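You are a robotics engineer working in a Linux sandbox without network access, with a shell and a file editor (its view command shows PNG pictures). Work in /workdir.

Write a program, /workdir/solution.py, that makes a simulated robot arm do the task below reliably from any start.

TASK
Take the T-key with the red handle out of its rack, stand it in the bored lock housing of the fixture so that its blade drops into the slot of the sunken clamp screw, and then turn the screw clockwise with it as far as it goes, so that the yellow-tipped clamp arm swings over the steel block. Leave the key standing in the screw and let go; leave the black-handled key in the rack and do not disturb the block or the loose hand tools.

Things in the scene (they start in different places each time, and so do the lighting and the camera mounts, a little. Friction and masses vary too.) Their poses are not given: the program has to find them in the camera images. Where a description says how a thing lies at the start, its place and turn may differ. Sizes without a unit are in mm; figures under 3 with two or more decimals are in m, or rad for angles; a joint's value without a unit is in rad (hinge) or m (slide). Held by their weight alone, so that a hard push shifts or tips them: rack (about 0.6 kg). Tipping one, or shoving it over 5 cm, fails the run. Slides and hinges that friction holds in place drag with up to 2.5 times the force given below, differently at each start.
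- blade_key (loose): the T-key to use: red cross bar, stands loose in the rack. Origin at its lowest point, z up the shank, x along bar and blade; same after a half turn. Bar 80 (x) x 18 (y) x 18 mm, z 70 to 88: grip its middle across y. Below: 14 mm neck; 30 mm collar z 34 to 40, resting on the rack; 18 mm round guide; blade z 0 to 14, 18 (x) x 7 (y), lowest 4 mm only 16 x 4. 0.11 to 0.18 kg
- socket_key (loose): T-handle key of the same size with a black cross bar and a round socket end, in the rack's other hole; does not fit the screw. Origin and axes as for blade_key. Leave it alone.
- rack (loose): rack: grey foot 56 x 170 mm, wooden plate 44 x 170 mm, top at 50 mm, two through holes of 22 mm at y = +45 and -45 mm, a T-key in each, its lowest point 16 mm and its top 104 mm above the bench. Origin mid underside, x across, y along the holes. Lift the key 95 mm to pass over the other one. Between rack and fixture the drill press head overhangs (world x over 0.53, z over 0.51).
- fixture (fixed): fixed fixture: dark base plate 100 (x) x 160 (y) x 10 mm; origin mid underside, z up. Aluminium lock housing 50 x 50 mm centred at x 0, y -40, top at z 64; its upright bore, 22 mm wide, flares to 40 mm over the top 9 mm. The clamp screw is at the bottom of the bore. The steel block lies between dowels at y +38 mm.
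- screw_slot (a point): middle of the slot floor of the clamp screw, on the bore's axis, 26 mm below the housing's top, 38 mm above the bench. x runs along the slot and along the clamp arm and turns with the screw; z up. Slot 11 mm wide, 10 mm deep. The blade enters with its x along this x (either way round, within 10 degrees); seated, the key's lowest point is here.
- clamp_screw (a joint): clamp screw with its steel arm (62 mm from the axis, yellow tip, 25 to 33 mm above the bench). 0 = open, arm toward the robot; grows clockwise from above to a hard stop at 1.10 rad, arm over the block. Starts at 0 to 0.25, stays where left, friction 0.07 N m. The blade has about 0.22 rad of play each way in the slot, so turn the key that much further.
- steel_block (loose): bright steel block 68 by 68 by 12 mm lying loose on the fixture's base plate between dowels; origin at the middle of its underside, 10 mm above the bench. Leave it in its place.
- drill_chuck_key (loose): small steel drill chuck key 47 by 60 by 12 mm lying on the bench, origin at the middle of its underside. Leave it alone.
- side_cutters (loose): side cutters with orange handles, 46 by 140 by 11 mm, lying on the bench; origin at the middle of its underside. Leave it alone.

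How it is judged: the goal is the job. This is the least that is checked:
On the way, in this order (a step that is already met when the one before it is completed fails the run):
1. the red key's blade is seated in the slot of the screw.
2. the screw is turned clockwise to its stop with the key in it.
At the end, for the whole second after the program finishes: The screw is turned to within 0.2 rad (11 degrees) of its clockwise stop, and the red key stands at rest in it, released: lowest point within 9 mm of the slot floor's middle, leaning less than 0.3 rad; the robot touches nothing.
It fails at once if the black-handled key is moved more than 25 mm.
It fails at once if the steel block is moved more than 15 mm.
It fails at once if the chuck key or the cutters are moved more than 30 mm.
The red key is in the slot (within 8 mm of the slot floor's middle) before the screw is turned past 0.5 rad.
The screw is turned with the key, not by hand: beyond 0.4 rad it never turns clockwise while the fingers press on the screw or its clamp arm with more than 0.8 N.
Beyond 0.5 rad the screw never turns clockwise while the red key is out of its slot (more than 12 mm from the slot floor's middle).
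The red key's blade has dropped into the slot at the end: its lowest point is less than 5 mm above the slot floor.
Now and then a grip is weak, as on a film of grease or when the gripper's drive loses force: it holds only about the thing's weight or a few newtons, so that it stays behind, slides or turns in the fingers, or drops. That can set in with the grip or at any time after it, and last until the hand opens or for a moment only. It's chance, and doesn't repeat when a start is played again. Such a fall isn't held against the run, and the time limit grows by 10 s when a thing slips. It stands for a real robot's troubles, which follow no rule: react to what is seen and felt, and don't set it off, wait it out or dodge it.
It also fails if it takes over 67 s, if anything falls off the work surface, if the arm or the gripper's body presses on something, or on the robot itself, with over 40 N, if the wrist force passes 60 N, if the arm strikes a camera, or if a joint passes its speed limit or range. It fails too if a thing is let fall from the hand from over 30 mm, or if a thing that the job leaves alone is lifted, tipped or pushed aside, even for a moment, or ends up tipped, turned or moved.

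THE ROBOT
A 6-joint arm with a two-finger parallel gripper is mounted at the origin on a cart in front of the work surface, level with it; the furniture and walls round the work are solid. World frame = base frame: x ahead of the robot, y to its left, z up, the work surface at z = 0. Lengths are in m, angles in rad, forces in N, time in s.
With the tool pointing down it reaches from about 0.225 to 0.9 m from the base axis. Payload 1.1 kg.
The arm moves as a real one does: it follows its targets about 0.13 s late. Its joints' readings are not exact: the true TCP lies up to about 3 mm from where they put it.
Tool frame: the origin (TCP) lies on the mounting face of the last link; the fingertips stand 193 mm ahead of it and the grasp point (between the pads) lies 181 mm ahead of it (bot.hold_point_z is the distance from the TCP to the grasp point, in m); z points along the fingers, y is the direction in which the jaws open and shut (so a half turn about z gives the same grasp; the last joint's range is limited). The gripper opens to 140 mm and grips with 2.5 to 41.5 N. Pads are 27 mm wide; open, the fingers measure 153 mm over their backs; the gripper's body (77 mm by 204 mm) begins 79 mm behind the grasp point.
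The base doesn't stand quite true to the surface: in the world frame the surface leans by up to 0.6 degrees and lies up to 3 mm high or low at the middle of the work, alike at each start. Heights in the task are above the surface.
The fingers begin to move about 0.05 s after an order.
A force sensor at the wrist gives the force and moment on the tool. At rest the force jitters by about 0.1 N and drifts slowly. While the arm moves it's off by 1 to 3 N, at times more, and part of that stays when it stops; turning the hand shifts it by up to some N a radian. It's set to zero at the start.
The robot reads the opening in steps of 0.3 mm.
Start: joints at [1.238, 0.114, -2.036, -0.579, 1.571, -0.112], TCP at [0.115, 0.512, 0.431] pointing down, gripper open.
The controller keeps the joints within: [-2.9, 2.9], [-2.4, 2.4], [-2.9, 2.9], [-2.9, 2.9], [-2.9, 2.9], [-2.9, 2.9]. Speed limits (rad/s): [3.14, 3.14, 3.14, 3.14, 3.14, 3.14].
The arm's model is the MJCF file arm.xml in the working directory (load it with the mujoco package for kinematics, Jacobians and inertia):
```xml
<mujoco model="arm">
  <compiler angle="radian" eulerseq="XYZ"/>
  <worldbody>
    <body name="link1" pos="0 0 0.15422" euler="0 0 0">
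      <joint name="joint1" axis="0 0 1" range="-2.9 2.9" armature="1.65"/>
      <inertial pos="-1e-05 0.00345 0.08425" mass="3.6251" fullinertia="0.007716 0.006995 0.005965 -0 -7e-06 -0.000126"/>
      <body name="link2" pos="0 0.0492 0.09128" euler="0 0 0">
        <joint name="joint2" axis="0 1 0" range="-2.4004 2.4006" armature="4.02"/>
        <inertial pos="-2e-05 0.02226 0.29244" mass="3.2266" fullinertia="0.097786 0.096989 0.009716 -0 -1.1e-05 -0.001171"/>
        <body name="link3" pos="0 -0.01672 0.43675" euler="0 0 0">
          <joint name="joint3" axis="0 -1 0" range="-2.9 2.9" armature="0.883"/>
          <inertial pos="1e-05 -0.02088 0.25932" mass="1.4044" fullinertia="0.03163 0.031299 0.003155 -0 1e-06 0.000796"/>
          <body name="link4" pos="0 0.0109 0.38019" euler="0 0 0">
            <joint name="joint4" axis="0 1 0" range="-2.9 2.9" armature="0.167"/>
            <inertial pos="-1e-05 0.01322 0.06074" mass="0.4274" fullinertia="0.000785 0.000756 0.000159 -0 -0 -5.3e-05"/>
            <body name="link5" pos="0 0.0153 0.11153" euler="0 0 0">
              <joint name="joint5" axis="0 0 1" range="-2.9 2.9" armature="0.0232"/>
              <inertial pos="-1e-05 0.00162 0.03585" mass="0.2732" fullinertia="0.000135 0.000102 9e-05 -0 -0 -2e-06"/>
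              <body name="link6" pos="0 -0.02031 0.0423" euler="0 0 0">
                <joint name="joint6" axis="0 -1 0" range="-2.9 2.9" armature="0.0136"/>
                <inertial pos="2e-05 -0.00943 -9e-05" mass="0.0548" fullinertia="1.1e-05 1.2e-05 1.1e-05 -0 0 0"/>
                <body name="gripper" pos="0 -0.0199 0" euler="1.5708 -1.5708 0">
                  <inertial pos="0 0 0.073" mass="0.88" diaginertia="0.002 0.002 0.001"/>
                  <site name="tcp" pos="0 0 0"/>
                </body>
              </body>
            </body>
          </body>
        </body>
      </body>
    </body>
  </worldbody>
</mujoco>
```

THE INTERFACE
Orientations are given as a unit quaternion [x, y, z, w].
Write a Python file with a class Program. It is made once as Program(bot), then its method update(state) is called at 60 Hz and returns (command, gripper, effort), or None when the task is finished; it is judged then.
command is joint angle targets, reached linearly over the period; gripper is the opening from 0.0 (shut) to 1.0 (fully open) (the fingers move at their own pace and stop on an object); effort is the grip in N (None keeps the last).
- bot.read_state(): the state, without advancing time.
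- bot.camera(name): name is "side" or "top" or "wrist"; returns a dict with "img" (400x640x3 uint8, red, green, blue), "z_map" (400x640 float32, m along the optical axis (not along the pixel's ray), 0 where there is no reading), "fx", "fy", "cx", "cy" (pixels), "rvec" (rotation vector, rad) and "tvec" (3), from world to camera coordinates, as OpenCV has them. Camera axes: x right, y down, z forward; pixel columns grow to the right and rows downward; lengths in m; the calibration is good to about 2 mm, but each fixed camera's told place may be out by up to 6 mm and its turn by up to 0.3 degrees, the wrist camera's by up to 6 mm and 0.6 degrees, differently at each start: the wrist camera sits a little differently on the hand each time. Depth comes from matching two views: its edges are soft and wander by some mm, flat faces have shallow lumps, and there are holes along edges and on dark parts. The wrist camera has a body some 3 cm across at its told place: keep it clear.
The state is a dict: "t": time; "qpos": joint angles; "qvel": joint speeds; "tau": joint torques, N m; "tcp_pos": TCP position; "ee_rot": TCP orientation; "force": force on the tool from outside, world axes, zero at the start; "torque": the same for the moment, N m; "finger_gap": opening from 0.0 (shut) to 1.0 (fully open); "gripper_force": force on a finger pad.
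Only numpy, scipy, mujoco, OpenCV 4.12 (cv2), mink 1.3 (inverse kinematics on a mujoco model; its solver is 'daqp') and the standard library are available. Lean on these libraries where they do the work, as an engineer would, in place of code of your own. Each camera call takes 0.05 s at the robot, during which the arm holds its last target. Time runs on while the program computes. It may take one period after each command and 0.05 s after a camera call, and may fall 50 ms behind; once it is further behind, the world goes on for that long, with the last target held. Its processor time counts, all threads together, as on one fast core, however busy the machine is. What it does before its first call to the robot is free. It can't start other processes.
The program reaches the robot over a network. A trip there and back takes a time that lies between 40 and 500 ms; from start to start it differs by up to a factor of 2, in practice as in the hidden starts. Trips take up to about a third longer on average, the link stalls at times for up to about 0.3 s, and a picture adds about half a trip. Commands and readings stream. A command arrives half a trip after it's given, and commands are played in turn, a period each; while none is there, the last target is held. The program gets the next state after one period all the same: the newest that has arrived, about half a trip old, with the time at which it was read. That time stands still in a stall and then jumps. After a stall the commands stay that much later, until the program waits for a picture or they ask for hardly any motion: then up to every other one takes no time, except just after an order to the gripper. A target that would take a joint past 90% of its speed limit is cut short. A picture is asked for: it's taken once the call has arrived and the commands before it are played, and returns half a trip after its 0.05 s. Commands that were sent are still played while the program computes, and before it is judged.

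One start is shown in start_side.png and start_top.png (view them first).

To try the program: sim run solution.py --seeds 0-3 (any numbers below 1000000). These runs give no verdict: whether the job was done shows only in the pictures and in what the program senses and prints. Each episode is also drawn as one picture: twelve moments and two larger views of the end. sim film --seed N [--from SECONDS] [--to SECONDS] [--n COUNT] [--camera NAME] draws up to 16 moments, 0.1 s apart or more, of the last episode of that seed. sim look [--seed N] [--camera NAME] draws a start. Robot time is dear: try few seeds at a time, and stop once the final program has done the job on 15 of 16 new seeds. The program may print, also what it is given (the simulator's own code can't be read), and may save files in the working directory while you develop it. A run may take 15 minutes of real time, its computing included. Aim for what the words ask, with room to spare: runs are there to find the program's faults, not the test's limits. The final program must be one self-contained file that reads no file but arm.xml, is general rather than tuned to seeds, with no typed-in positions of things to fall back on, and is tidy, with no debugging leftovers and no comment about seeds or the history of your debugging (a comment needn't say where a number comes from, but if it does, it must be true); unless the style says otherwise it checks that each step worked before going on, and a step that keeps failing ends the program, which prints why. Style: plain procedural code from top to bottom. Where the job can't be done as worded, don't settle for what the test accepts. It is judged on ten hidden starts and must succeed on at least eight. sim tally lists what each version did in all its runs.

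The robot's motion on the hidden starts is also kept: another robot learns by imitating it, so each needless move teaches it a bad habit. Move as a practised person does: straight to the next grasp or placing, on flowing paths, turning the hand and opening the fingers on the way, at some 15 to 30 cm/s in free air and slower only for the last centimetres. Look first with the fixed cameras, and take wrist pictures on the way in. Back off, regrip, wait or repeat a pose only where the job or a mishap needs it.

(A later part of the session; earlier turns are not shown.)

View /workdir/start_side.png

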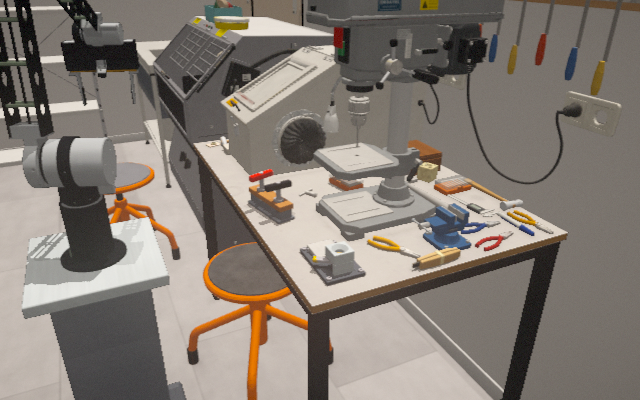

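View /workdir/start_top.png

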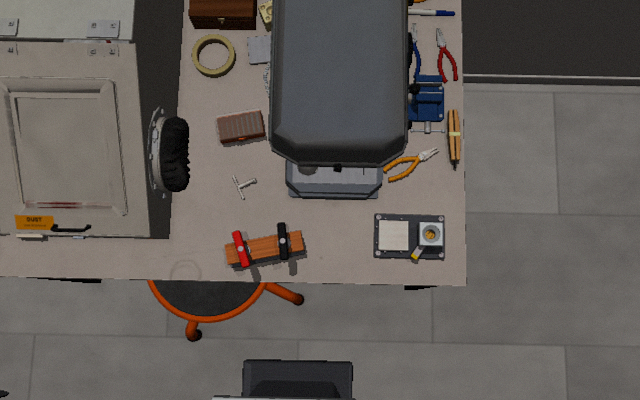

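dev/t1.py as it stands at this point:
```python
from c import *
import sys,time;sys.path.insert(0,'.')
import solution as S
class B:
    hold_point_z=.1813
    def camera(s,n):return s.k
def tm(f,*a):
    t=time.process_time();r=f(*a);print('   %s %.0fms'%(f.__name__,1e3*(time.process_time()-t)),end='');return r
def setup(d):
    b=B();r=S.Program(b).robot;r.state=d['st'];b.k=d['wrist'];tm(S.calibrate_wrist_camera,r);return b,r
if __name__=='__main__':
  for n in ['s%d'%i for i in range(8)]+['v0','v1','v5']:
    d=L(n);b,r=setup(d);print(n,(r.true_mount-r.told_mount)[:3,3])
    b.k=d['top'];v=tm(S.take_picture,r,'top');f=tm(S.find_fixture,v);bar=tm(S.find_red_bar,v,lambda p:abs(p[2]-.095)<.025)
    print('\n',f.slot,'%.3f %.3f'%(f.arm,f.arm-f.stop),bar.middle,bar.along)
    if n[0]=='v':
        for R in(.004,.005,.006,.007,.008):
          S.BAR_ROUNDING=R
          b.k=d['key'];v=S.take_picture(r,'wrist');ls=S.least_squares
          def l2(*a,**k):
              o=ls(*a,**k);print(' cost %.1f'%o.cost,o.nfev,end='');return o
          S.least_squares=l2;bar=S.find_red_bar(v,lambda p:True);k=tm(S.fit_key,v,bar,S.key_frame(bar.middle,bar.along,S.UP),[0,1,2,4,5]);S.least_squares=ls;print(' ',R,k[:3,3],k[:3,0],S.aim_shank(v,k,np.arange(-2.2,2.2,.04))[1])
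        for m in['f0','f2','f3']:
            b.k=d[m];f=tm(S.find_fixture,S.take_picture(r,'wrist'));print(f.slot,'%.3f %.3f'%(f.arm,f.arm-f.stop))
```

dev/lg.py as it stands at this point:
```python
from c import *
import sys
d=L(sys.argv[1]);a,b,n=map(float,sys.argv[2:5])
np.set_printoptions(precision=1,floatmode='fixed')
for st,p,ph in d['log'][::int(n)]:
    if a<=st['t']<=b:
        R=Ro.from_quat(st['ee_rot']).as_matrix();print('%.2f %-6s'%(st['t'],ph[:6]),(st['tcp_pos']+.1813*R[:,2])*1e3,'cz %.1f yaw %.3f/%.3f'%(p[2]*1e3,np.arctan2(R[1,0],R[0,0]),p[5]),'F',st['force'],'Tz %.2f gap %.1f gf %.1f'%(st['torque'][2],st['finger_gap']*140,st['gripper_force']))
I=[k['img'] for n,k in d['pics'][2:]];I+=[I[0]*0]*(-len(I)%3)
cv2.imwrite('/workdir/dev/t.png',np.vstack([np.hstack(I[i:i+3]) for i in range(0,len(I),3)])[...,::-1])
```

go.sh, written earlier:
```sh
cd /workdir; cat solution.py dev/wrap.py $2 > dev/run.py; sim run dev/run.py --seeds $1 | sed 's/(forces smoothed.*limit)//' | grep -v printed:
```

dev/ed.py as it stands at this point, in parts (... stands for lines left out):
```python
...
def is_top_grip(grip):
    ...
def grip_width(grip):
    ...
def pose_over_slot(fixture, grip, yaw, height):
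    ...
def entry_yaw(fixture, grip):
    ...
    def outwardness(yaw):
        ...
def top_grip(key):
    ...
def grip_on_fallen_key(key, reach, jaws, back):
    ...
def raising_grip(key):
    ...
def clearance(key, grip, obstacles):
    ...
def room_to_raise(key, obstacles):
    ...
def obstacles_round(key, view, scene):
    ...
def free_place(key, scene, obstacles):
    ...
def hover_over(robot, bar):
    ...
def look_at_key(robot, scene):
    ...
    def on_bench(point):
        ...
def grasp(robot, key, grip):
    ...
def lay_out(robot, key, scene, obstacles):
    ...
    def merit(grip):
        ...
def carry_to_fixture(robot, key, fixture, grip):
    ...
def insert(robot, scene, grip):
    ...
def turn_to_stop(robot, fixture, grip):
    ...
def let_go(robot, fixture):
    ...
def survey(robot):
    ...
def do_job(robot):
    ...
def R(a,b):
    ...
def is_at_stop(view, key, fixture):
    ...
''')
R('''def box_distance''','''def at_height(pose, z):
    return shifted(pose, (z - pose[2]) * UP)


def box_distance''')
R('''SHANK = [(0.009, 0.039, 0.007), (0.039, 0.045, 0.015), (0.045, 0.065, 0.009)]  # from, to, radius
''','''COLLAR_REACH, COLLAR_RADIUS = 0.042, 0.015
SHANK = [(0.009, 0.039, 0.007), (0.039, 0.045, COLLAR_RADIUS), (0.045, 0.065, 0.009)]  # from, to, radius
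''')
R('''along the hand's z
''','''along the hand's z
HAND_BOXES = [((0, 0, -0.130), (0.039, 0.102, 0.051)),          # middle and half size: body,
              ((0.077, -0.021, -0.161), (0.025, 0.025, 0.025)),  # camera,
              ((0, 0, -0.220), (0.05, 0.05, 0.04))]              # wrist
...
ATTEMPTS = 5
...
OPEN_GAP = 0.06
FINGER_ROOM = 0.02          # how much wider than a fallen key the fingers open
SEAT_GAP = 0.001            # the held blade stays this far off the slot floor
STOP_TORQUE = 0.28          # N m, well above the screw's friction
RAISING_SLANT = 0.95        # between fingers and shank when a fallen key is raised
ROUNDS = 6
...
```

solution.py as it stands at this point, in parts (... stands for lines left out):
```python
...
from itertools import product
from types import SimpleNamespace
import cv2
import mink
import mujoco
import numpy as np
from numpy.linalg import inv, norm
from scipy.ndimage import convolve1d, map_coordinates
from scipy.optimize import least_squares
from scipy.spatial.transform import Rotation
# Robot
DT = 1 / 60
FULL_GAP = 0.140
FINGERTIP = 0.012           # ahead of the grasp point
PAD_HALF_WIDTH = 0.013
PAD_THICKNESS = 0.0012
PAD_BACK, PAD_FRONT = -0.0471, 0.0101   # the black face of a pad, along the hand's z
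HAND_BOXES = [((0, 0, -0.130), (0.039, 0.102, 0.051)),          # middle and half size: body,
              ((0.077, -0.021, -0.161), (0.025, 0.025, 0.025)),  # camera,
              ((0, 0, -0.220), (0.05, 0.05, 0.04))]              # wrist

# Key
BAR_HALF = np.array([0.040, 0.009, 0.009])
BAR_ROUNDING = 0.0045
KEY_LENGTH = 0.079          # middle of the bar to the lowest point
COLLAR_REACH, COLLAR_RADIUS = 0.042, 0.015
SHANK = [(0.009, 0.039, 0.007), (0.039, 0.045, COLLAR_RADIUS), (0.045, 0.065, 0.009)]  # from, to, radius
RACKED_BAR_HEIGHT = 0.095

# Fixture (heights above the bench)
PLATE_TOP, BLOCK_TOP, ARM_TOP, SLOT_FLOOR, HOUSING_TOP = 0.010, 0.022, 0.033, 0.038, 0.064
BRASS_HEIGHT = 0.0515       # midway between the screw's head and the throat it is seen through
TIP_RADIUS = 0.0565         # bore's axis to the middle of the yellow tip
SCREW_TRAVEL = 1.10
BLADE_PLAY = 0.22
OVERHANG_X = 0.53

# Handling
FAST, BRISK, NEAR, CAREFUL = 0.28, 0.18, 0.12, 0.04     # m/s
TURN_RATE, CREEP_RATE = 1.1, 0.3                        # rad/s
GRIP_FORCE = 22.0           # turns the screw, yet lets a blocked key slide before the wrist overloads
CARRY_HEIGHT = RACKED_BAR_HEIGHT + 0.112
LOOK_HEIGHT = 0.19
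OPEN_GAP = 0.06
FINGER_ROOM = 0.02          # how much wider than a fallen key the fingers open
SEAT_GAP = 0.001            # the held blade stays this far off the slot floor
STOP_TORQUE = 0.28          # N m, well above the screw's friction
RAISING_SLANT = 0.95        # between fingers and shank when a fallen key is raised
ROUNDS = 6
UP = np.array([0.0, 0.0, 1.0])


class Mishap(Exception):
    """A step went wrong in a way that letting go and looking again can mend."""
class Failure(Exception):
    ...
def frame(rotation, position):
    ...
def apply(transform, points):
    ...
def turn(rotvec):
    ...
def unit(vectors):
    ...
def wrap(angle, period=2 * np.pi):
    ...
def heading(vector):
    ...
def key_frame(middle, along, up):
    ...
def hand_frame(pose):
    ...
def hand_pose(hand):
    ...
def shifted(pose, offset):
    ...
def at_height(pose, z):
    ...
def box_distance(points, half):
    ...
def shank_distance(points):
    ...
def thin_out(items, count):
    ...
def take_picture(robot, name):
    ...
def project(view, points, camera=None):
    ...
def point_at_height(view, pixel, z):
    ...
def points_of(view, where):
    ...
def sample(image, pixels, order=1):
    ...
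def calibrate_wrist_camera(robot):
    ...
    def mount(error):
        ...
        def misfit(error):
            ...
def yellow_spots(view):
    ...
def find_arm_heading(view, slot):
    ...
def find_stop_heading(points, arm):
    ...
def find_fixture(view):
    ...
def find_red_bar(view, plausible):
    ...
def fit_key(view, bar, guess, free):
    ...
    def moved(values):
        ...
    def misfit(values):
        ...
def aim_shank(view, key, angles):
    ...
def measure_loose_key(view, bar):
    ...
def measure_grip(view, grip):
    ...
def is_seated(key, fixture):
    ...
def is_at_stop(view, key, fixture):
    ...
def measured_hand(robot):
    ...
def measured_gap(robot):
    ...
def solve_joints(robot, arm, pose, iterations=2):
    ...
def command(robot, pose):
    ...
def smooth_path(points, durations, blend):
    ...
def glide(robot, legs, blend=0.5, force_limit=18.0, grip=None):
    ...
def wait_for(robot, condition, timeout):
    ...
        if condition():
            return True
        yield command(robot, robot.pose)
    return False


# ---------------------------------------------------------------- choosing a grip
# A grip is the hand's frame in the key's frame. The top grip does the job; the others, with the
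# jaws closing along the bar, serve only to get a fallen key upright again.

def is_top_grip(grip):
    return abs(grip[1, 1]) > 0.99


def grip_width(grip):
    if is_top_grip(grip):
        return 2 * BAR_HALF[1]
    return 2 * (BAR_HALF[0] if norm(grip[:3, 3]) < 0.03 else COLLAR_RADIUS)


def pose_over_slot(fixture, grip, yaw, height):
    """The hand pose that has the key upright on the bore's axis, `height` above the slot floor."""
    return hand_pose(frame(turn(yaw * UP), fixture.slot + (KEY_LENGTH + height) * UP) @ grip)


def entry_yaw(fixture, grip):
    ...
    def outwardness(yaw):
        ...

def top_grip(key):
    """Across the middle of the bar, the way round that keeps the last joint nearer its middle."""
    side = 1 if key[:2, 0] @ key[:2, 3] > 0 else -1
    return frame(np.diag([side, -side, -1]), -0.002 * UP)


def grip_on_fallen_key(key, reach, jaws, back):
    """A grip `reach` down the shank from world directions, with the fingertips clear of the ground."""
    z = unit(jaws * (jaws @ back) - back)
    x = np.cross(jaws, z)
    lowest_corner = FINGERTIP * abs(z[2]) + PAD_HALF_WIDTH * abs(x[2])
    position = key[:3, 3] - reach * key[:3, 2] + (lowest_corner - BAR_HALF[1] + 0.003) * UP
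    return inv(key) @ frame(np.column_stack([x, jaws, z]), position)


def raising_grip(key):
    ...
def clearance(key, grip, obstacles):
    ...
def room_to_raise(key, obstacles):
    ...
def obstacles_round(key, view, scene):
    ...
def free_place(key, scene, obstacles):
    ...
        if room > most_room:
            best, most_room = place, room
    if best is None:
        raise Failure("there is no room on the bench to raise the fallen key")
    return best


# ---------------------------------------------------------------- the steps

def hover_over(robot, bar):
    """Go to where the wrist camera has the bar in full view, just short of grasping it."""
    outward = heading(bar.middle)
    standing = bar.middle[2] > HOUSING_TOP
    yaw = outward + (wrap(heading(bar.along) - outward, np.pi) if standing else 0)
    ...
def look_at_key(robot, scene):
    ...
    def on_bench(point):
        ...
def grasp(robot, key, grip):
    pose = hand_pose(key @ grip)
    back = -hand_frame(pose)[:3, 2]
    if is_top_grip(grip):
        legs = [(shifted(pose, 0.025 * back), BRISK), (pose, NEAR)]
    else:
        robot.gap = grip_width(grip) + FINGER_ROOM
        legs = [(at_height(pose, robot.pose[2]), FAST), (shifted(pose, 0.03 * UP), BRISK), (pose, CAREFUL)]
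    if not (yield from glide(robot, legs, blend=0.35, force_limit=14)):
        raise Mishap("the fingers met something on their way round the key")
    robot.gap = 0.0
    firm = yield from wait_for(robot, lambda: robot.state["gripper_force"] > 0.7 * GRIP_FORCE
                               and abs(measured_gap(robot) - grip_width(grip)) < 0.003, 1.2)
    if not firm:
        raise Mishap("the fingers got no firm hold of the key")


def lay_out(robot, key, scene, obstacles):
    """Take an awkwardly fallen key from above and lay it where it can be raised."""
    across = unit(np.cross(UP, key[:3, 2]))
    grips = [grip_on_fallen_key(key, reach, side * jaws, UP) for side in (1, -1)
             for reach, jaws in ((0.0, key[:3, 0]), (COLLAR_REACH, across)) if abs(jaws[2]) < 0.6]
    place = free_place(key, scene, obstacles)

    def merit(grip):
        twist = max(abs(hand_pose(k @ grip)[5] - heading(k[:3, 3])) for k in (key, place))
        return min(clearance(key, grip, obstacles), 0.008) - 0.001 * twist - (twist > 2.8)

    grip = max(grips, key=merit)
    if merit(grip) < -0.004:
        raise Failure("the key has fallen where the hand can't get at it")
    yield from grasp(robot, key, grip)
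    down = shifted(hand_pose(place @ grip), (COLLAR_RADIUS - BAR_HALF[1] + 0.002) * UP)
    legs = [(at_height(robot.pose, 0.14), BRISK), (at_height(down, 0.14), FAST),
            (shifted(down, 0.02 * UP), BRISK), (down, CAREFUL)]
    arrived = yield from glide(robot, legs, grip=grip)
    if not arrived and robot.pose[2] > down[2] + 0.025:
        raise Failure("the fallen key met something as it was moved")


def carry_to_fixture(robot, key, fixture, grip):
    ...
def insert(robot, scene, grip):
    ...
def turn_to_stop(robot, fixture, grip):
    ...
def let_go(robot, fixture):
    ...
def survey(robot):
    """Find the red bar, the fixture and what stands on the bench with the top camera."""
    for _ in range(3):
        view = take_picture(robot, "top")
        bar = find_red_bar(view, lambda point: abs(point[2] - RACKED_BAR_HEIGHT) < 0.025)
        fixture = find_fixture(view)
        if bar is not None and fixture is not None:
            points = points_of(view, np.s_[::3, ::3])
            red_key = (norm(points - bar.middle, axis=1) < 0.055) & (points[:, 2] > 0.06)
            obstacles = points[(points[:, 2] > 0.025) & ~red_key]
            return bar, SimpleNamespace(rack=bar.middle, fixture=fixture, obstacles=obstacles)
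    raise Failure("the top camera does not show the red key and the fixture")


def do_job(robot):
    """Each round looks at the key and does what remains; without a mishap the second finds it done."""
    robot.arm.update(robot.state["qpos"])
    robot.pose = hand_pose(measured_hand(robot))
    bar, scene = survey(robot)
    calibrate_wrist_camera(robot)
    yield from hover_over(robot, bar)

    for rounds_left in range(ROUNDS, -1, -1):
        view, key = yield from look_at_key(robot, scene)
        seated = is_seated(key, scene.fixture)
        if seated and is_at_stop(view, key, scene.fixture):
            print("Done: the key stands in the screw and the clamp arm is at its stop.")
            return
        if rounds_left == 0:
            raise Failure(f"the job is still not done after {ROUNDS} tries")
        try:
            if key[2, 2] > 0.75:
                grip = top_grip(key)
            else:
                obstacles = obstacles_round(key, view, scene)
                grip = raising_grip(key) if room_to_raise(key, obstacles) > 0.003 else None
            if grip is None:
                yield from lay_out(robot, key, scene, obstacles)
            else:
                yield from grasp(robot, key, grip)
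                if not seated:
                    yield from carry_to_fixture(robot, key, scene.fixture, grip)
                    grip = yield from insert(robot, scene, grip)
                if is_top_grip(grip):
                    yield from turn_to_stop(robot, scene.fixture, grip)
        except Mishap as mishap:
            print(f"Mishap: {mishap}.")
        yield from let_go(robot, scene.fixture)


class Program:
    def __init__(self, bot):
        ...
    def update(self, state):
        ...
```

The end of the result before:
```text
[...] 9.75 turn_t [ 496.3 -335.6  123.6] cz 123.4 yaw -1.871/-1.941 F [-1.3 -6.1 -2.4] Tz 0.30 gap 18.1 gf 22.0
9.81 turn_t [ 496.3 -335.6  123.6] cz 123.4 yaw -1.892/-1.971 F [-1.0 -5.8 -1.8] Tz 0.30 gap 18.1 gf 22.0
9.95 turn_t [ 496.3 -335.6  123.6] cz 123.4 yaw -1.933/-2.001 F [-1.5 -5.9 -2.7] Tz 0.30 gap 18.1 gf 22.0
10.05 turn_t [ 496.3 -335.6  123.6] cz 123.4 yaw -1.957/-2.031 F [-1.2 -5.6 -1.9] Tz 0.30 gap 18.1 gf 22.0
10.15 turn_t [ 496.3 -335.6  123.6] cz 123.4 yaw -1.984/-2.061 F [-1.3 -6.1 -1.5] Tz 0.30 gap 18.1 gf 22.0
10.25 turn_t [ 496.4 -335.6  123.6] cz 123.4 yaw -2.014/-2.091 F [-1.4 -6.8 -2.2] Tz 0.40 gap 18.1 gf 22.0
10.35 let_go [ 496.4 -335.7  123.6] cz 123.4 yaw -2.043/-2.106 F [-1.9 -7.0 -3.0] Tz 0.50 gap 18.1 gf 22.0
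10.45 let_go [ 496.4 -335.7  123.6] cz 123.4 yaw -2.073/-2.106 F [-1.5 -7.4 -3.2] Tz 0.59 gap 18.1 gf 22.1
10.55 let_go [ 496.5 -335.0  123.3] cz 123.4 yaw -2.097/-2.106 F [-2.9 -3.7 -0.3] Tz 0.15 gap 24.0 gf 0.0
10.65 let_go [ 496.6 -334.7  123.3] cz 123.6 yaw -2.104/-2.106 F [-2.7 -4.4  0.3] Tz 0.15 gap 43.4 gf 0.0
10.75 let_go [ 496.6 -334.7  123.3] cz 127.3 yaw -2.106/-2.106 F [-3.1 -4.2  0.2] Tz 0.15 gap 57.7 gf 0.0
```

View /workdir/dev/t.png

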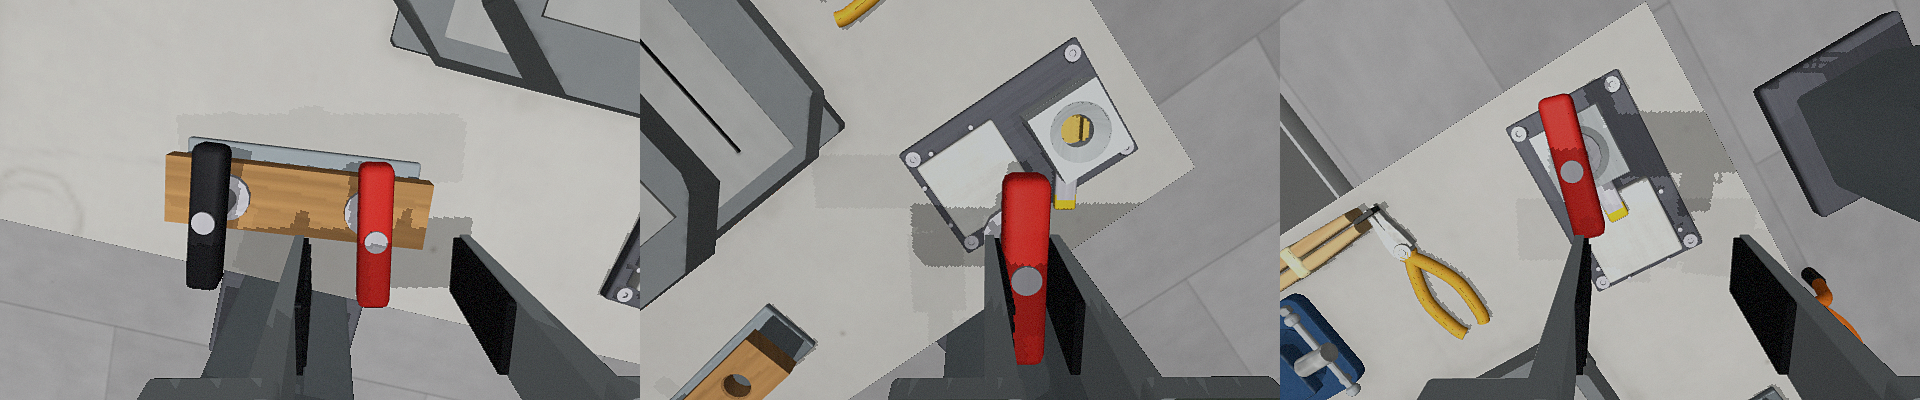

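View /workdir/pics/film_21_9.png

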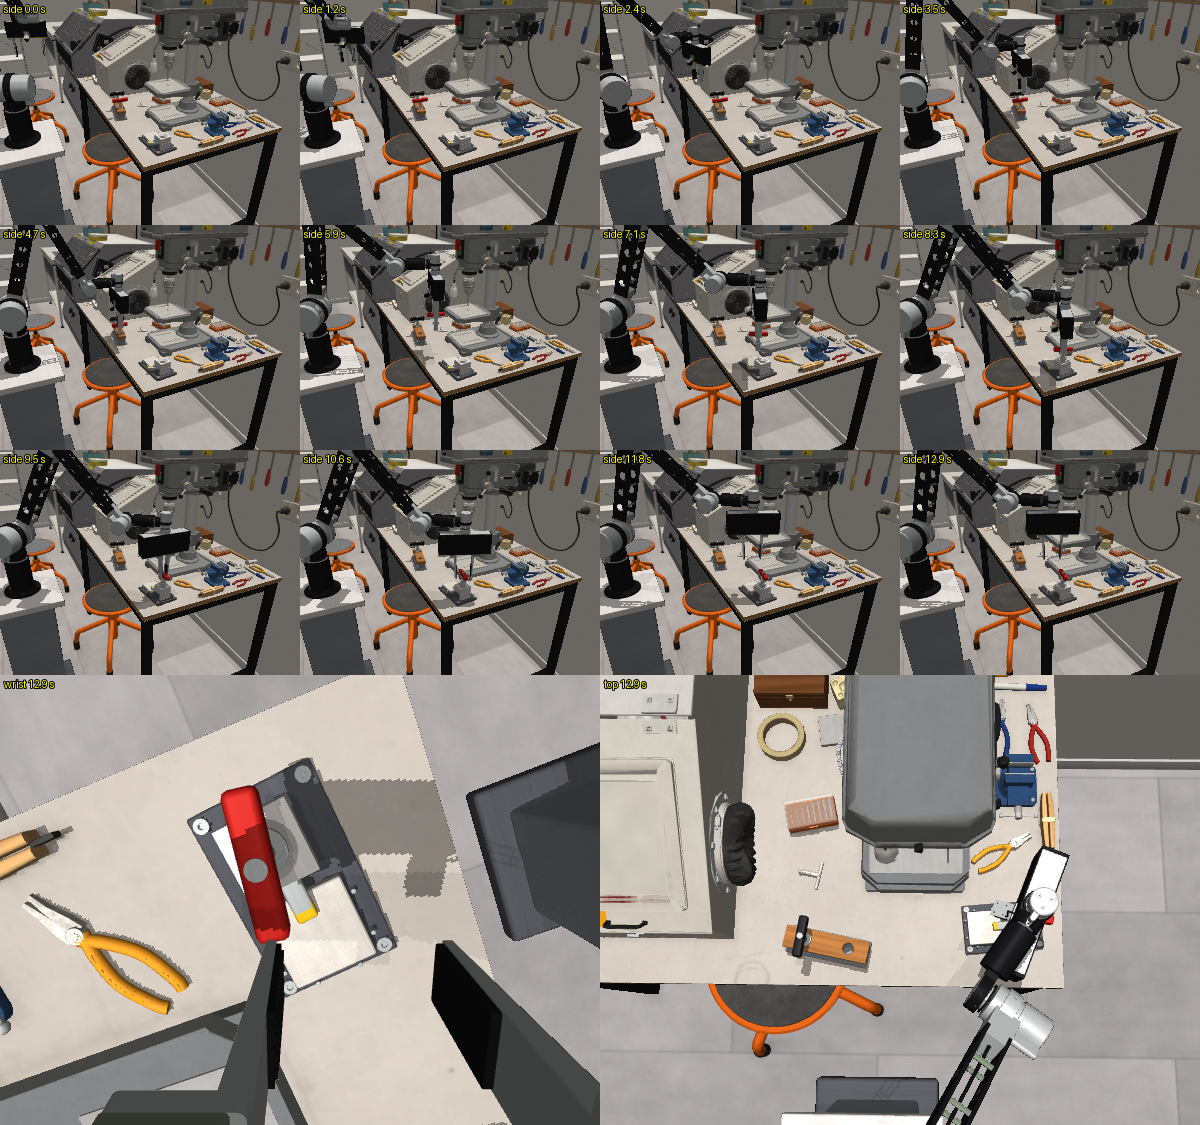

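```bash
cd /workdir; cat > dev/drop.py <<'E'
_n=[0]
def _inject(s,st,c):
    if _ph[0]=='carry_to_fixture' or _n[0]:_n[0]+=1
    k=45+int(abs(_D['pics'][0][1]['tvec'][0])*1e7)%70
    if _n[0]==k:print('  DROP at',s.robot.pose[:3])
    if k<=_n[0]<k+10:return c[0],.17,c[2]
    return c
E
sh dev/go.sh 10-13 dev/drop.py
```

```text
seed 10: ran (9.56 s, 0.15 s of it while the program computed)
  peaks : {'wrist_N': 2.58, 'joint_speed': 0.22}
      key-slot mm [-32.4832 470.0651  56.488 ] up [0. 0. 1.] yaw-stop -1.299 arm0-stop 0.940
      DROP at [0.4762 0.1136 0.2023]
    Mishap: the key slipped out of the fingers.
      key-slot mm [ 43.6229 413.5491 -28.1749] up [ 0.0336  0.9934 -0.11  ] yaw-stop -1.446 arm0-stop 0.940
    Giving up: there is no room on the bench to raise the fallen key
      final arm-stop 0.940
      r_875919 hover_over 0.0, grasp 2.7, carry_to_fixture 4.0, let_go 5.7, hover_over 6.5, lay_out 7.9
seed 11: stopped at 13.84 s: the arm or the gripper's body pressed on something with over 40 N (gripper body/arm wrist3 on drill_press_c24) (13.84 s, 0.07 s of it while the program computed)
  peaks : {'wrist_N': 40.93, 'joint_speed': 0.31}
      key-slot mm [ 21.4774 299.0436  56.103 ] up [0. 0. 1.] yaw-stop 1.508 arm0-stop 1.090
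      DROP at [ 0.4878 -0.245   0.1856]
    Mishap: the key is no longer in the hand.
      key-slot mm [-73.458   95.7865 -27.0153] up [-0.7359  0.646  -0.203 ] yaw-stop -0.436 arm0-stop 1.090
seed 12: ran (15.94 s, 0.18 s of it while the program computed)
  peaks : {'wrist_N': 6.91, 'joint_speed': 0.35}
      key-slot mm [ -6.1657 326.1832  56.609 ] up [0. 0. 1.] yaw-stop -1.414 arm0-stop 1.060
      DROP at [0.4662 0.0001 0.1978]
    Mishap: the key slipped out of the fingers.
      key-slot mm [-14.8005 193.8681 -27.526 ] up [-0.123   0.9871 -0.1023] yaw-stop -1.305 arm0-stop 1.060
      key-slot mm [ -9.2991 262.1938 -28.0992] up [-0.3515  0.9305 -0.1027] yaw-stop -1.068 arm0-stop 1.060
    Giving up: the key has fallen where the hand can't get at it
      final arm-stop 1.060
      r_33696 hover_over 0.0, grasp 2.9, carry_to_fixture 4.3, let_go 5.7, hover_over 6.3, lay_out 7.1, grasp 7.1, let_go 12.8, lay_out 14.3
seed 13: ran (8.97 s, 0.1 s of it while the program computed)
  peaks : {'wrist_N': 2.51, 'joint_speed': 0.22}
      key-slot mm [ -8.3188 332.5894  56.6278] up [0. 0. 1.] yaw-stop -1.283 arm0-stop 1.000
      DROP at [ 0.4922 -0.0539  0.207 ]
    Mishap: the key slipped out of the fingers.
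      key-slot mm [-25.7655 167.6371 -27.2192] up [-0.1104 -0.9892 -0.0964] yaw-stop -1.436 arm0-stop 1.000
    Giving up: the key has fallen where the hand can't get at it
      final arm-stop 1.000
      r_645979 hover_over 0.0, grasp 3.0, carry_to_fixture 4.3, let_go 5.9, hover_over 6.5, lay_out 7.3
seed 10 drawn, picture: /workdir/pics/film_25_10.png
seed 11 drawn, picture: /workdir/pics/film_25_11.png
seed 12 drawn, picture: /workdir/pics/film_25_12.png
seed 13 drawn, picture: /workdir/pics/film_25_13.png
4 run
```

```bash
cd /workdir; cat > dev/t2.py <<'E'
from t1 import *
from types import SimpleNamespace as N
I=[]
def load(n):
    d=L(n);b,r=setup({'st':d['log'][0][0],'wrist':d['pics'][1][1]});b.k=d['pics'][0][1];bar,sc=S.survey(r);return d,b,r,sc
if __name__=='__main__':
  for n,i in[('r_875919',-1),('r_33696',-2),('r_33696',-1),('r_645979',-1)]:
    d,b,r,sc=load(n);b.k=d['pics'][i][1];v=S.take_picture(r,'wrist');k=S.measure_loose_key(v,S.find_red_bar(v,lambda p:True));o=S.obstacles_round(k,v,sc)
    im=v.rgb.copy()
    for p in S.project(v,o[o[:,2]<.12]):cv2.circle(im,tuple(int(a) for a in p),1,(0,255,0))
    for p in S.project(v,S.apply(k,np.array([[0,0,0],[0,0,-.079],[.04,0,0],[-.04,0,0]]))):cv2.circle(im,tuple(int(a) for a in p),3,(0,0,255),-1)
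    I.append(im);print(k[:3,3],sc.rack,sc.fixture.slot,S.room_to_raise(k,o),[S.clearance(k,S.grip_on_fallen_key(k,re,k[:3,0],S.UP),o) for re in(0,.042)])
  cv2.imwrite('dev/t.png',np.vstack([np.hstack(I[:2]),np.hstack(I[2:])])[...,::-1])
E
python dev/t2.py;  python dev/lg.py r_33696 8 13 14; python dev/t2.py >/dev/null
```

View /workdir/dev/t.png

View /workdir/pics/film_25_11.png

```text
   calibrate_wrist_camera 36ms[0.5508 0.0735 0.0089] [0.4798 0.1342 0.0913] [ 0.5072 -0.34    0.0371] -0.015249364148649261 [np.float64(-0.009157918889011813), np.float64(-0.015283593041612937)]
   calibrate_wrist_camera 31ms[ 0.4576 -0.1228  0.0104] [0.4743 0.0137 0.0934] [ 0.4724 -0.3167  0.0379] -0.014837637139080283 [np.float64(0.013217873603120114), np.float64(-0.007565318827098107)]
   calibrate_wrist_camera 39ms[ 0.4631 -0.0545  0.0098] [0.4743 0.0137 0.0934] [ 0.4724 -0.3167  0.0379] -0.014259922816954533 [np.float64(-0.010102444629424522), np.float64(-0.004716632230592335)]
   calibrate_wrist_camera 26ms[ 0.4798 -0.1607  0.0106] [0.5106 0.0063 0.0912] [ 0.5056 -0.3283  0.0378] -0.038797117588934234 [np.float64(-0.0034523292122556823), np.float64(-0.008183805909497702)]
8.10 grasp  [ 456.6 -122.9  155.0] cz 155.0 yaw -0.710/-0.923 F [-0.1  1.3 -0.0] Tz 0.02 gap 100.1 gf 0.0
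8.33 grasp  [ 456.7 -123.1  155.2] cz 155.0 yaw -0.967/-1.179 F [ 0.8  0.5 -0.7] Tz 0.02 gap 100.1 gf 0.0
8.57 grasp  [ 456.8 -123.3  155.2] cz 151.4 yaw -1.225/-1.414 F [ 0.8  0.8 -0.3] Tz 0.04 gap 100.1 gf 0.0
8.80 grasp  [ 458.7 -124.2  147.9] cz 114.9 yaw -1.419/-1.448 F [1.6 0.7 1.0] Tz 0.03 gap 100.1 gf 0.0
9.03 grasp  [ 458.1 -124.0  108.8] cz 72.9 yaw -1.448/-1.448 F [1.6 0.4 0.3] Tz 0.04 gap 100.1 gf 0.0
9.27 grasp  [ 457.9 -124.0   66.9] cz 43.2 yaw -1.449/-1.448 F [ 1.9  1.3 -0.4] Tz 0.05 gap 100.1 gf 0.0
9.49 grasp  [ 457.2 -123.6   42.1] cz 33.6 yaw -1.449/-1.448 F [1.3 0.9 0.2] Tz 0.03 gap 100.1 gf 0.0
9.73 grasp  [ 458.0 -123.3   32.8] cz 24.3 yaw -1.448/-1.448 F [1.3 0.6 0.4] Tz 0.04 gap 100.1 gf 0.0
9.97 grasp  [ 457.7 -122.9   22.9] cz 16.8 yaw -1.448/-1.448 F [1.4 1.0 0.2] Tz 0.05 gap 100.1 gf 0.0
10.20 grasp  [ 457.4 -122.8   16.5] cz 16.4 yaw -1.448/-1.448 F [ 1.3  0.7 -0.3] Tz 0.05 gap 100.1 gf 0.0
10.43 grasp  [ 457.6 -122.8   16.5] cz 16.5 yaw -1.448/-1.448 F [1.1 1.0 0.4] Tz 0.04 gap 80.1 gf 22.0
10.67 grasp  [ 457.4 -122.7   16.8] cz 30.6 yaw -1.448/-1.448 F [ 1.4  0.8 -1.7] Tz 0.05 gap 80.1 gf 22.0
10.90 grasp  [ 456.1 -122.2   36.0] cz 70.4 yaw -1.448/-1.448 F [ 0.6  1.4 -2.4] Tz 0.04 gap 80.1 gf 22.0
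11.13 grasp  [ 456.4 -122.3   76.9] cz 112.2 yaw -1.448/-1.447 F [ 2.1  0.5 -1.1] Tz 0.03 gap 80.1 gf 22.0
11.37 grasp  [ 456.7 -120.5  117.8] cz 138.1 yaw -1.440/-1.361 F [ 0.3  0.8 -1.8] Tz 0.02 gap 80.1 gf 22.0
11.60 grasp  [460.4 -89.5 137.8] cz 123.9 yaw -1.330/-1.229 F [0.6 0.7 0.9] Tz 0.05 gap 80.1 gf 22.0
11.83 grasp  [464.2 -60.6 118.6] cz 83.6 yaw -1.230/-1.220 F [ 0.7  0.8 -0.9] Tz 0.04 gap 80.1 gf 22.0
12.07 grasp  [463.4 -58.0  76.7] cz 47.4 yaw -1.221/-1.220 F [ 1.5  0.7 -0.7] Tz 0.05 gap 80.1 gf 22.0
12.30 grasp  [462.6 -57.7  43.7] cz 33.3 yaw -1.221/-1.220 F [ 1.6  1.5 -2.0] Tz 0.04 gap 80.1 gf 22.0
12.53 grasp  [463.8 -57.9  32.2] cz 25.0 yaw -1.220/-1.220 F [ 1.4  1.4 -1.5] Tz 0.04 gap 80.1 gf 22.0
12.76 grasp  [464.7 -58.1  25.8] cz 23.0 yaw -1.220/-1.220 F [-0.3  2.4  6.8] Tz 0.04 gap 80.1 gf 22.0
13.00 let_go [464.5 -57.9  23.9] cz 23.0 yaw -1.220/-1.220 F [ 0.9  1.1 -0.3] Tz 0.06 gap 89.0 gf 0.0
```

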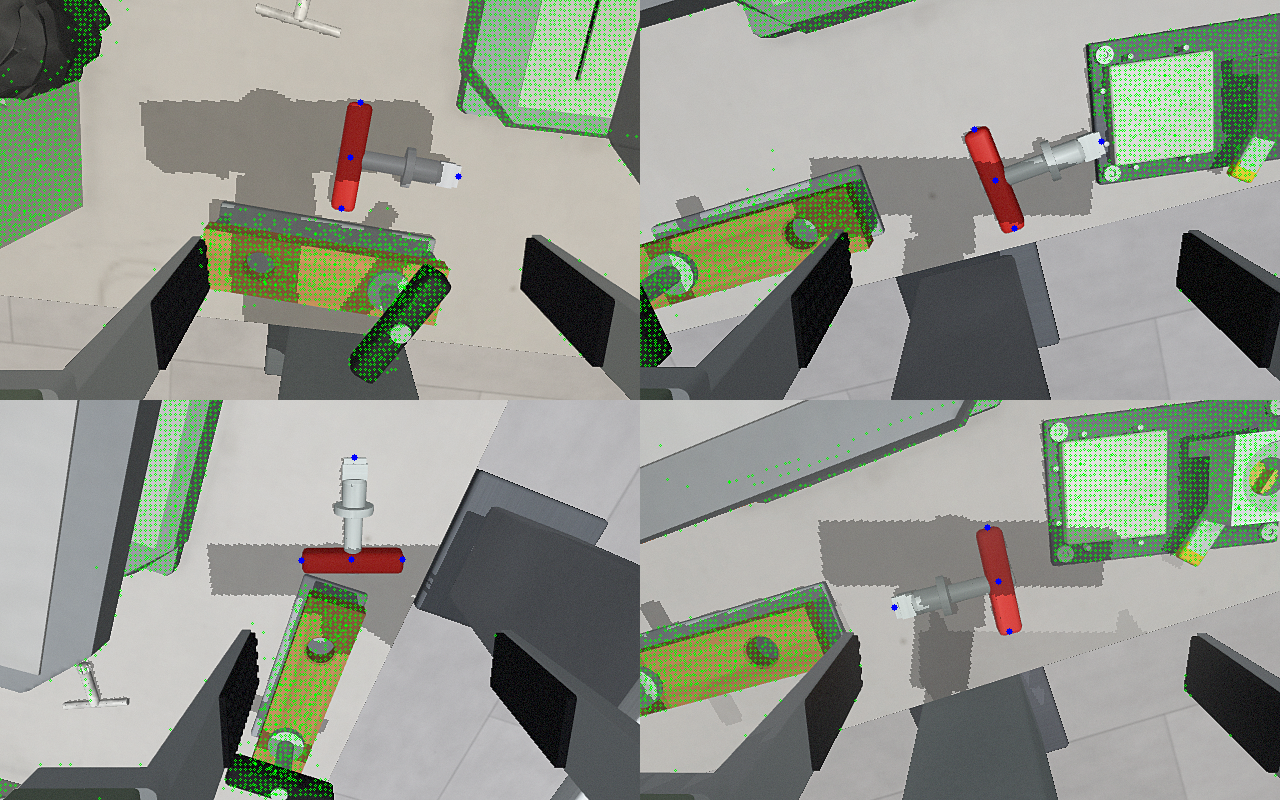

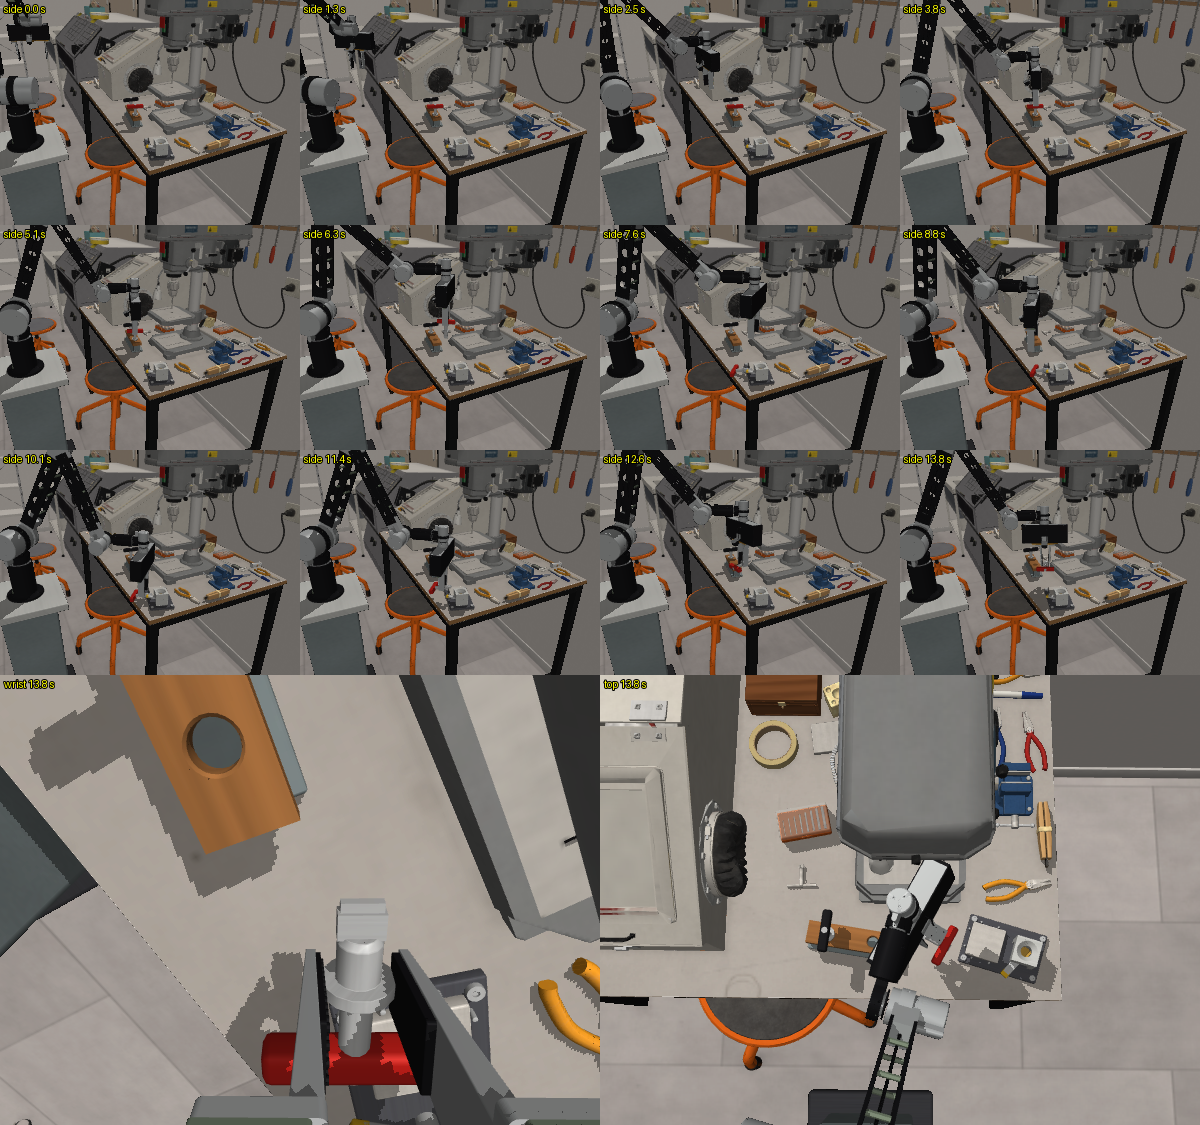

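```bash
cd /workdir; cat > dev/ed.py <<'E'
s=open('solution.py').read()
def R(a,b):
    global s
    assert a in s,a
    s=s.replace(a,b)
def B(a,b,n):
    global s
    i=s.index(a);j=s.index(b,i);s=s[:i]+n+s[j:]
R('''The top grip does the job; the others, with the
# jaws closing along the bar, serve only to get a fallen key upright again.''','''The top grip does the job; the others serve only to
# get a fallen key upright again.''')
B('def grip_width','def pose_over_slot','''def grip_width(grip):
    return 2 * BAR_HALF[np.abs(grip[:3, 1]).argmax()]


''')
B('def grip_on_fallen_key','# ---------------------------------------------------------------- the steps','''def grip_on_fallen_key(key, along_bar, jaws, back):
    """A grip on the bar from world directions of jaws and hand, with the fingertips clear of the ground."""
    z = unit(jaws * (jaws @ back) - back)
    x = np.cross(jaws, z)
    lowest_corner = FINGERTIP * abs(z[2]) + PAD_HALF_WIDTH * abs(x[2]) + 0.02 * abs(jaws[2])
    position = key[:3, 3] + along_bar * key[:3, 0] + (lowest_corner - BAR_HALF[1] + 0.001) * UP
    return inv(key) @ frame(np.column_stack([x, jaws, z]), position)


def raising_grip(key):
    """On the bar's ends at a slant, so that the hand can hold the key both lying and upright."""
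    side = np.sign(key[2, 1])
    back = np.cos(RAISING_SLANT) * key[:3, 2] + np.sin(RAISING_SLANT) * side * key[:3, 1]
    return grip_on_fallen_key(key, 0.0, -side * key[:3, 0], back)


def moving_grips(key):
    """Grips from above, on the bar's ends or across one of its arms, the most upright first."""
    holds = [(0.0, key[:3, 0]), (0.025, key[:3, 2]), (-0.025, key[:3, 2])]
    return [grip_on_fallen_key(key, along_bar, side * jaws, turn(lean * jaws) @ UP)
            for lean, (along_bar, jaws), side in product((0, 0.3, -0.3, 0.6, -0.6), holds, (1, -1))
            if abs(jaws[2]) < 0.6]


def hand_fits(pose, grip, obstacles):
    """Whether the wrist can take this pose and the hand, opened for the grip, touches no obstacle."""
    hand, outward = hand_frame(pose), heading(pose)
    lean_to_base = np.arctan2(hand[:2, 2] @ unit(pose[:2]), -hand[2, 2])
    if not -0.7 < lean_to_base < 0.45 or abs(pose[5] - outward) > 2.65 or norm(pose[3:5]) > 1.0:
        return False
    points = apply(inv(hand), obstacles)
    points = points[(np.abs(points[:, 0]) < 0.11) & (np.abs(points[:, 1]) < 0.12)]
    finger = (grip_width(grip) + FINGER_ROOM) / 2 + 0.005
    boxes = HAND_BOXES + [((0, y, -0.035), (0.015, 0.006, 0.047)) for y in (finger, -finger)]
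    return not any((np.abs(points - middle) < half).all(axis=1).any() for middle, half in boxes)


def can_reach(key, grip, obstacles):
    """Whether the hand can come straight down to this grip."""
    pose = hand_pose(key @ grip)
    return all(hand_fits(p, grip, obstacles) for p in np.linspace(pose, at_height(pose, LOOK_HEIGHT), 6))


def can_raise(key, obstacles):
    return abs(key[2, 0]) < 0.35 and can_reach(key, raising_grip(key), obstacles)


def solid_points(view, stride):
    """World points without the false ones that are smeared across steps in depth."""
    step = cv2.morphologyEx(np.nan_to_num(view.depth), cv2.MORPH_GRADIENT, np.ones((3, 3), np.uint8))
    keep = np.zeros(step.shape, bool)
    keep[::stride, ::stride] = True
    return points_of(view, keep & (step < 0.025 * view.depth))


def obstacles_round(key, view, scene):
    """What the top camera saw at the start and what the wrist camera sees now, less the red key."""
    near = solid_points(view, 6)
    local = apply(inv(key), near)
    blade = box_distance(local + (KEY_LENGTH - 0.007) * UP, [0.009, 0.004, 0.007])
    off_key = np.min([box_distance(local, BAR_HALF), shank_distance(local), blade], axis=0) > 0.009
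    near = near[off_key & (near[:, 2] > 0.007) & (near[:, 2] < view.hand[2, 3] - 0.04)]
    far = solid_points(scene.top, 2) + scene.top_error
    racked = (norm(far - scene.rack, axis=1) < 0.055) & (far[:, 2] > 0.058)
    far = far[~racked & (far[:, 2] > 0.03) & (far[:, 0] < OVERHANG_X + 0.2) & (far[:, 2] < 0.5)]
    return np.vstack([near, far])


def free_places(key, scene):
    """Frames for the key lying on bare bench, the same side up as now, the nearest first."""
    height = cv2.medianBlur(np.nan_to_num(scene.top.xyz[..., 2], nan=1.0), 5)
    bare = np.abs(height - np.median(height[np.abs(height) < 0.015])) < 0.006
    bare = cv2.erode(bare.astype(np.uint8), cv2.getStructuringElement(cv2.MORPH_ELLIPSE, (15, 15)))
    spine = np.vstack([np.linspace([-0.035, 0, 0], [0.035, 0, 0], 5), np.linspace(0, -0.07 * UP, 4)])
    middles = [np.array([x, y, BAR_HALF[1]]) for x in np.arange(OVERHANG_X - 0.14, OVERHANG_X - 0.04, 0.01)
               for y in np.arange(scene.fixture.slot[1], scene.rack[1] + 0.25, 0.015)]
    for middle in sorted(middles, key=lambda middle: norm(middle - key[:3, 3])):
        for sideways in (-2.2, 2.2, -1.9, 1.9):
            up_shank = turn((heading(middle) + sideways) * UP)[:, 0] - LYING_SLOPE * UP
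            place = key_frame(middle, np.sign(key[2, 1]) * np.cross(UP, up_shank), up_shank)
            if sample(bare, project(scene.top, apply(place, spine) - scene.top_error), 0).all():
                yield place


def plan_lay_out(key, scene, obstacles):
    """A grip and a place to lay the fallen key from which it can be raised."""
    grips = [grip for grip in moving_grips(key) if can_reach(key, grip, obstacles)]
    if not grips:
        raise Failure("the key has fallen where the hand can't get at it")
    for place in free_places(key, scene):
        for grip in grips if can_raise(place, obstacles) else []:
            across = np.linspace(hand_pose(key @ grip), hand_pose(place @ grip), 10)
            if can_reach(place, grip, obstacles) and all(
                    hand_fits(at_height(pose, LOOK_HEIGHT), grip, obstacles) for pose in across):
                return grip, place
    raise Failure("there is no room on the bench to raise the fallen key")


''')
B('    across = unit(np.cross(UP, key[:3, 2]))','    arrived = yield','''    grip, place = plan_lay_out(key, scene, obstacles)
    yield from grasp(robot, key, grip)
    down = shifted(hand_pose(place @ grip), 0.004 * UP)
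    lifted = at_height(robot.pose, LOOK_HEIGHT)
    drawn_back = np.r_[min(lifted[0], OVERHANG_X - KEY_LENGTH / 2), lifted[1:]]
    legs = [(lifted, BRISK), (drawn_back, BRISK), (at_height(down, LOOK_HEIGHT), FAST),
            (shifted(down, 0.02 * UP), BRISK), (down, CAREFUL)]
''')
R("legs = [(at_height(pose, robot.pose[2]), FAST), (shifted(pose, 0.03 * UP), BRISK)","legs = [(at_height(pose, LOOK_HEIGHT), FAST), (shifted(pose, 0.025 * UP), BRISK)")
B('            points = points_of(view, np.s_[::3, ::3])','    raise Failure("the top camera','''            return bar, SimpleNamespace(rack=bar.middle, fixture=fixture, top=view, top_error=None)
''')
R('Find the red bar, the fixture and what stands on the bench with','Find the red bar and the fixture with')
R('''        seated = is_seated(key, scene.fixture)
''','''        if scene.top_error is None:
            scene.top_error, scene.rack = key[:3, 3] - scene.rack, key[:3, 3]
        seated = is_seated(key, scene.fixture)
''')
R('room_to_raise(key, obstacles) > 0.003','can_raise(key, obstacles)')
B('COLLAR_REACH, COLLAR','RACKED_BAR','''SHANK = [(0.009, 0.039, 0.007), (0.039, 0.045, 0.015), (0.045, 0.065, 0.009)]   # from, to, radius
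LYING_SLOPE = 0.1           # of the shank of a key that lies on its bar and collar
''')
B('HAND_BOXES = ','\n# Key','''HAND_BOXES = [((0, 0, -0.130), (0.047, 0.112, 0.057)),           # middle, half size with a margin: body,
              ((0.077, -0.021, -0.161), (0.028, 0.028, 0.028)),  # camera,
              ((0, 0, -0.220), (0.05, 0.05, 0.04))]              # wrist
''')
R('RAISING_SLANT = 0.95','RAISING_SLANT = 1.02')
open('solution.py','w').write(s)
E
python dev/ed.py; cat > dev/t3.py <<'E'
from t2 import *
def plan(k,sc,o):
    try:g,p=tm(S.plan_lay_out,k,sc,o);print(' ',S.can_raise(k,o),S.grip_width(g),S.hand_pose(k@g),p[:3,3],p[:3,2],len(o))
    except S.Failure as e:print(e)
for n,i in[('r_875919',-1),('r_33696',-2),('r_33696',-1),('r_645979',-1)]+[(n,2) for n in 'r_660982 r_763388 r_739369 r_752813 r_62807 r_982525 r_778681 r_730250 r_725813 r_775787'.split()]:
    d,b,r,sc=load(n)
    def key(i):
        b.k=d['pics'][i][1];v=S.take_picture(r,'wrist');return v,S.measure_loose_key(v,S.find_red_bar(v,lambda p:True))
    k0=key(2)[1];sc.top_error,sc.rack=k0[:3,3]-sc.rack,k0[:3,3]
    v,k=key(i);o=S.obstacles_round(k,v,sc)
    if i==2:
        k=S.key_frame([.47,-.14,.01],[1,0,0.],[0,1,-.1]);print(' err',sc.top_error,d['f'].slot-sc.fixture.slot,'places',sum(S.can_raise(p,o) for p in S.free_places(k,sc)))
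    plan(k,sc,o)
E
OMP_NUM_THREADS=1 OPENBLAS_NUM_THREADS=1 python dev/t3.py
```

```text
   calibrate_wrist_camera 46msthe key has fallen where the hand can't get at it
   calibrate_wrist_camera 48ms   plan_lay_out 27ms  True 0.08 [ 0.4576 -0.1228  0.0178 -0.2986 -0.0296 -1.4464] [ 0.46   -0.1217  0.009 ] [-0.7719 -0.6279 -0.0995] 8065
   calibrate_wrist_camera 34ms   plan_lay_out 93ms  False 0.018 [ 0.4397 -0.0633  0.016  -0.0963 -0.0364 -2.7805] [ 0.44   -0.1067  0.009 ] [-0.7587 -0.6438 -0.0995] 7445
   calibrate_wrist_camera 27ms   plan_lay_out 30ms  False 0.018 [ 0.455  -0.1579  0.0166  0.096  -0.0107 -0.1111] [ 0.49   -0.1633  0.009 ] [-0.603  -0.7915 -0.0995] 8315
   calibrate_wrist_camera 27ms err [-0.0094 -0.0024 -0.0011] [-0.0064  0.0004 -0.0002] places 82
   plan_lay_out 47ms  False 0.018 [ 0.445  -0.14    0.0159 -0.0997 -0.      0.    ] [ 0.45   -0.1465  0.009 ] [-0.8058 -0.5837 -0.0995] 7348
   calibrate_wrist_camera 28ms err [-0.0071  0.0035 -0.001 ] [-0.0013  0.0063 -0.005 ] places 58
   plan_lay_out 59ms  False 0.018 [ 0.495  -0.14    0.0192 -0.0967 -0.3005  0.0151] [ 0.45   -0.1455  0.009 ] [-0.8047 -0.5853 -0.0995] 8053
   calibrate_wrist_camera 31ms err [-0.001  -0.0016  0.0069] [0.0048 0.0006 0.0057] places 83
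   plan_lay_out 54ms  False 0.018 [ 0.445  -0.14    0.0159 -0.0997 -0.      0.    ] [ 0.45   -0.1471  0.009 ] [-0.8065 -0.5827 -0.0995] 7569
   calibrate_wrist_camera 37ms err [-0.0068 -0.0021  0.0103] [-0.0002  0.0025  0.0097] places 67
   plan_lay_out 52ms  False 0.018 [ 0.445  -0.14    0.0159 -0.0997 -0.      0.    ] [ 0.46   -0.1267  0.009 ] [-0.0602  0.9932 -0.0995] 7811
   calibrate_wrist_camera 29ms err [-0.0086 -0.0011  0.0011] [-0.0024  0.0042 -0.0004] places 39
   plan_lay_out 59ms  False 0.018 [ 0.495  -0.14    0.0192 -0.0967 -0.3005  0.0151] [ 0.45   -0.1442  0.009 ] [-0.8032 -0.5874 -0.0995] 7610
   calibrate_wrist_camera 32ms err [-0.0061 -0.0011  0.0014] [-0.004   0.0017  0.0024] places 47
the key has fallen where the hand can't get at it
   calibrate_wrist_camera 38ms err [-0.0045  0.0025  0.0024] [-0.0006  0.0036  0.0002] places 65
the key has fallen where the hand can't get at it
   calibrate_wrist_camera 29ms err [-0.0146 -0.0016 -0.0015] [-0.0072 -0.0005 -0.0002] places 78
   plan_lay_out 51ms  False 0.018 [ 0.495  -0.14    0.0192 -0.0967 -0.3005  0.0151] [ 0.45   -0.1375  0.009 ] [-0.7951 -0.5983 -0.0995] 7891
   calibrate_wrist_camera 30ms err [-0.0083  0.0007 -0.0026] [-0.0034 -0.0006 -0.0049] places 44
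   plan_lay_out 49ms  False 0.018 [ 0.445  -0.14    0.0159 -0.0997 -0.      0.    ] [ 0.45   -0.1106  0.009 ] [-0.7606 -0.6415 -0.0995] 7869
   calibrate_wrist_camera 31ms err [-0.0003 -0.0077  0.0005] [ 0.0023 -0.0066  0.0026] places 26
   plan_lay_out 29ms  False 0.018 [ 0.445  -0.14    0.0159 -0.0997 -0.      0.    ] [ 0.45   -0.1274  0.009 ] [-0.7825 -0.6146 -0.0995] 7686
```

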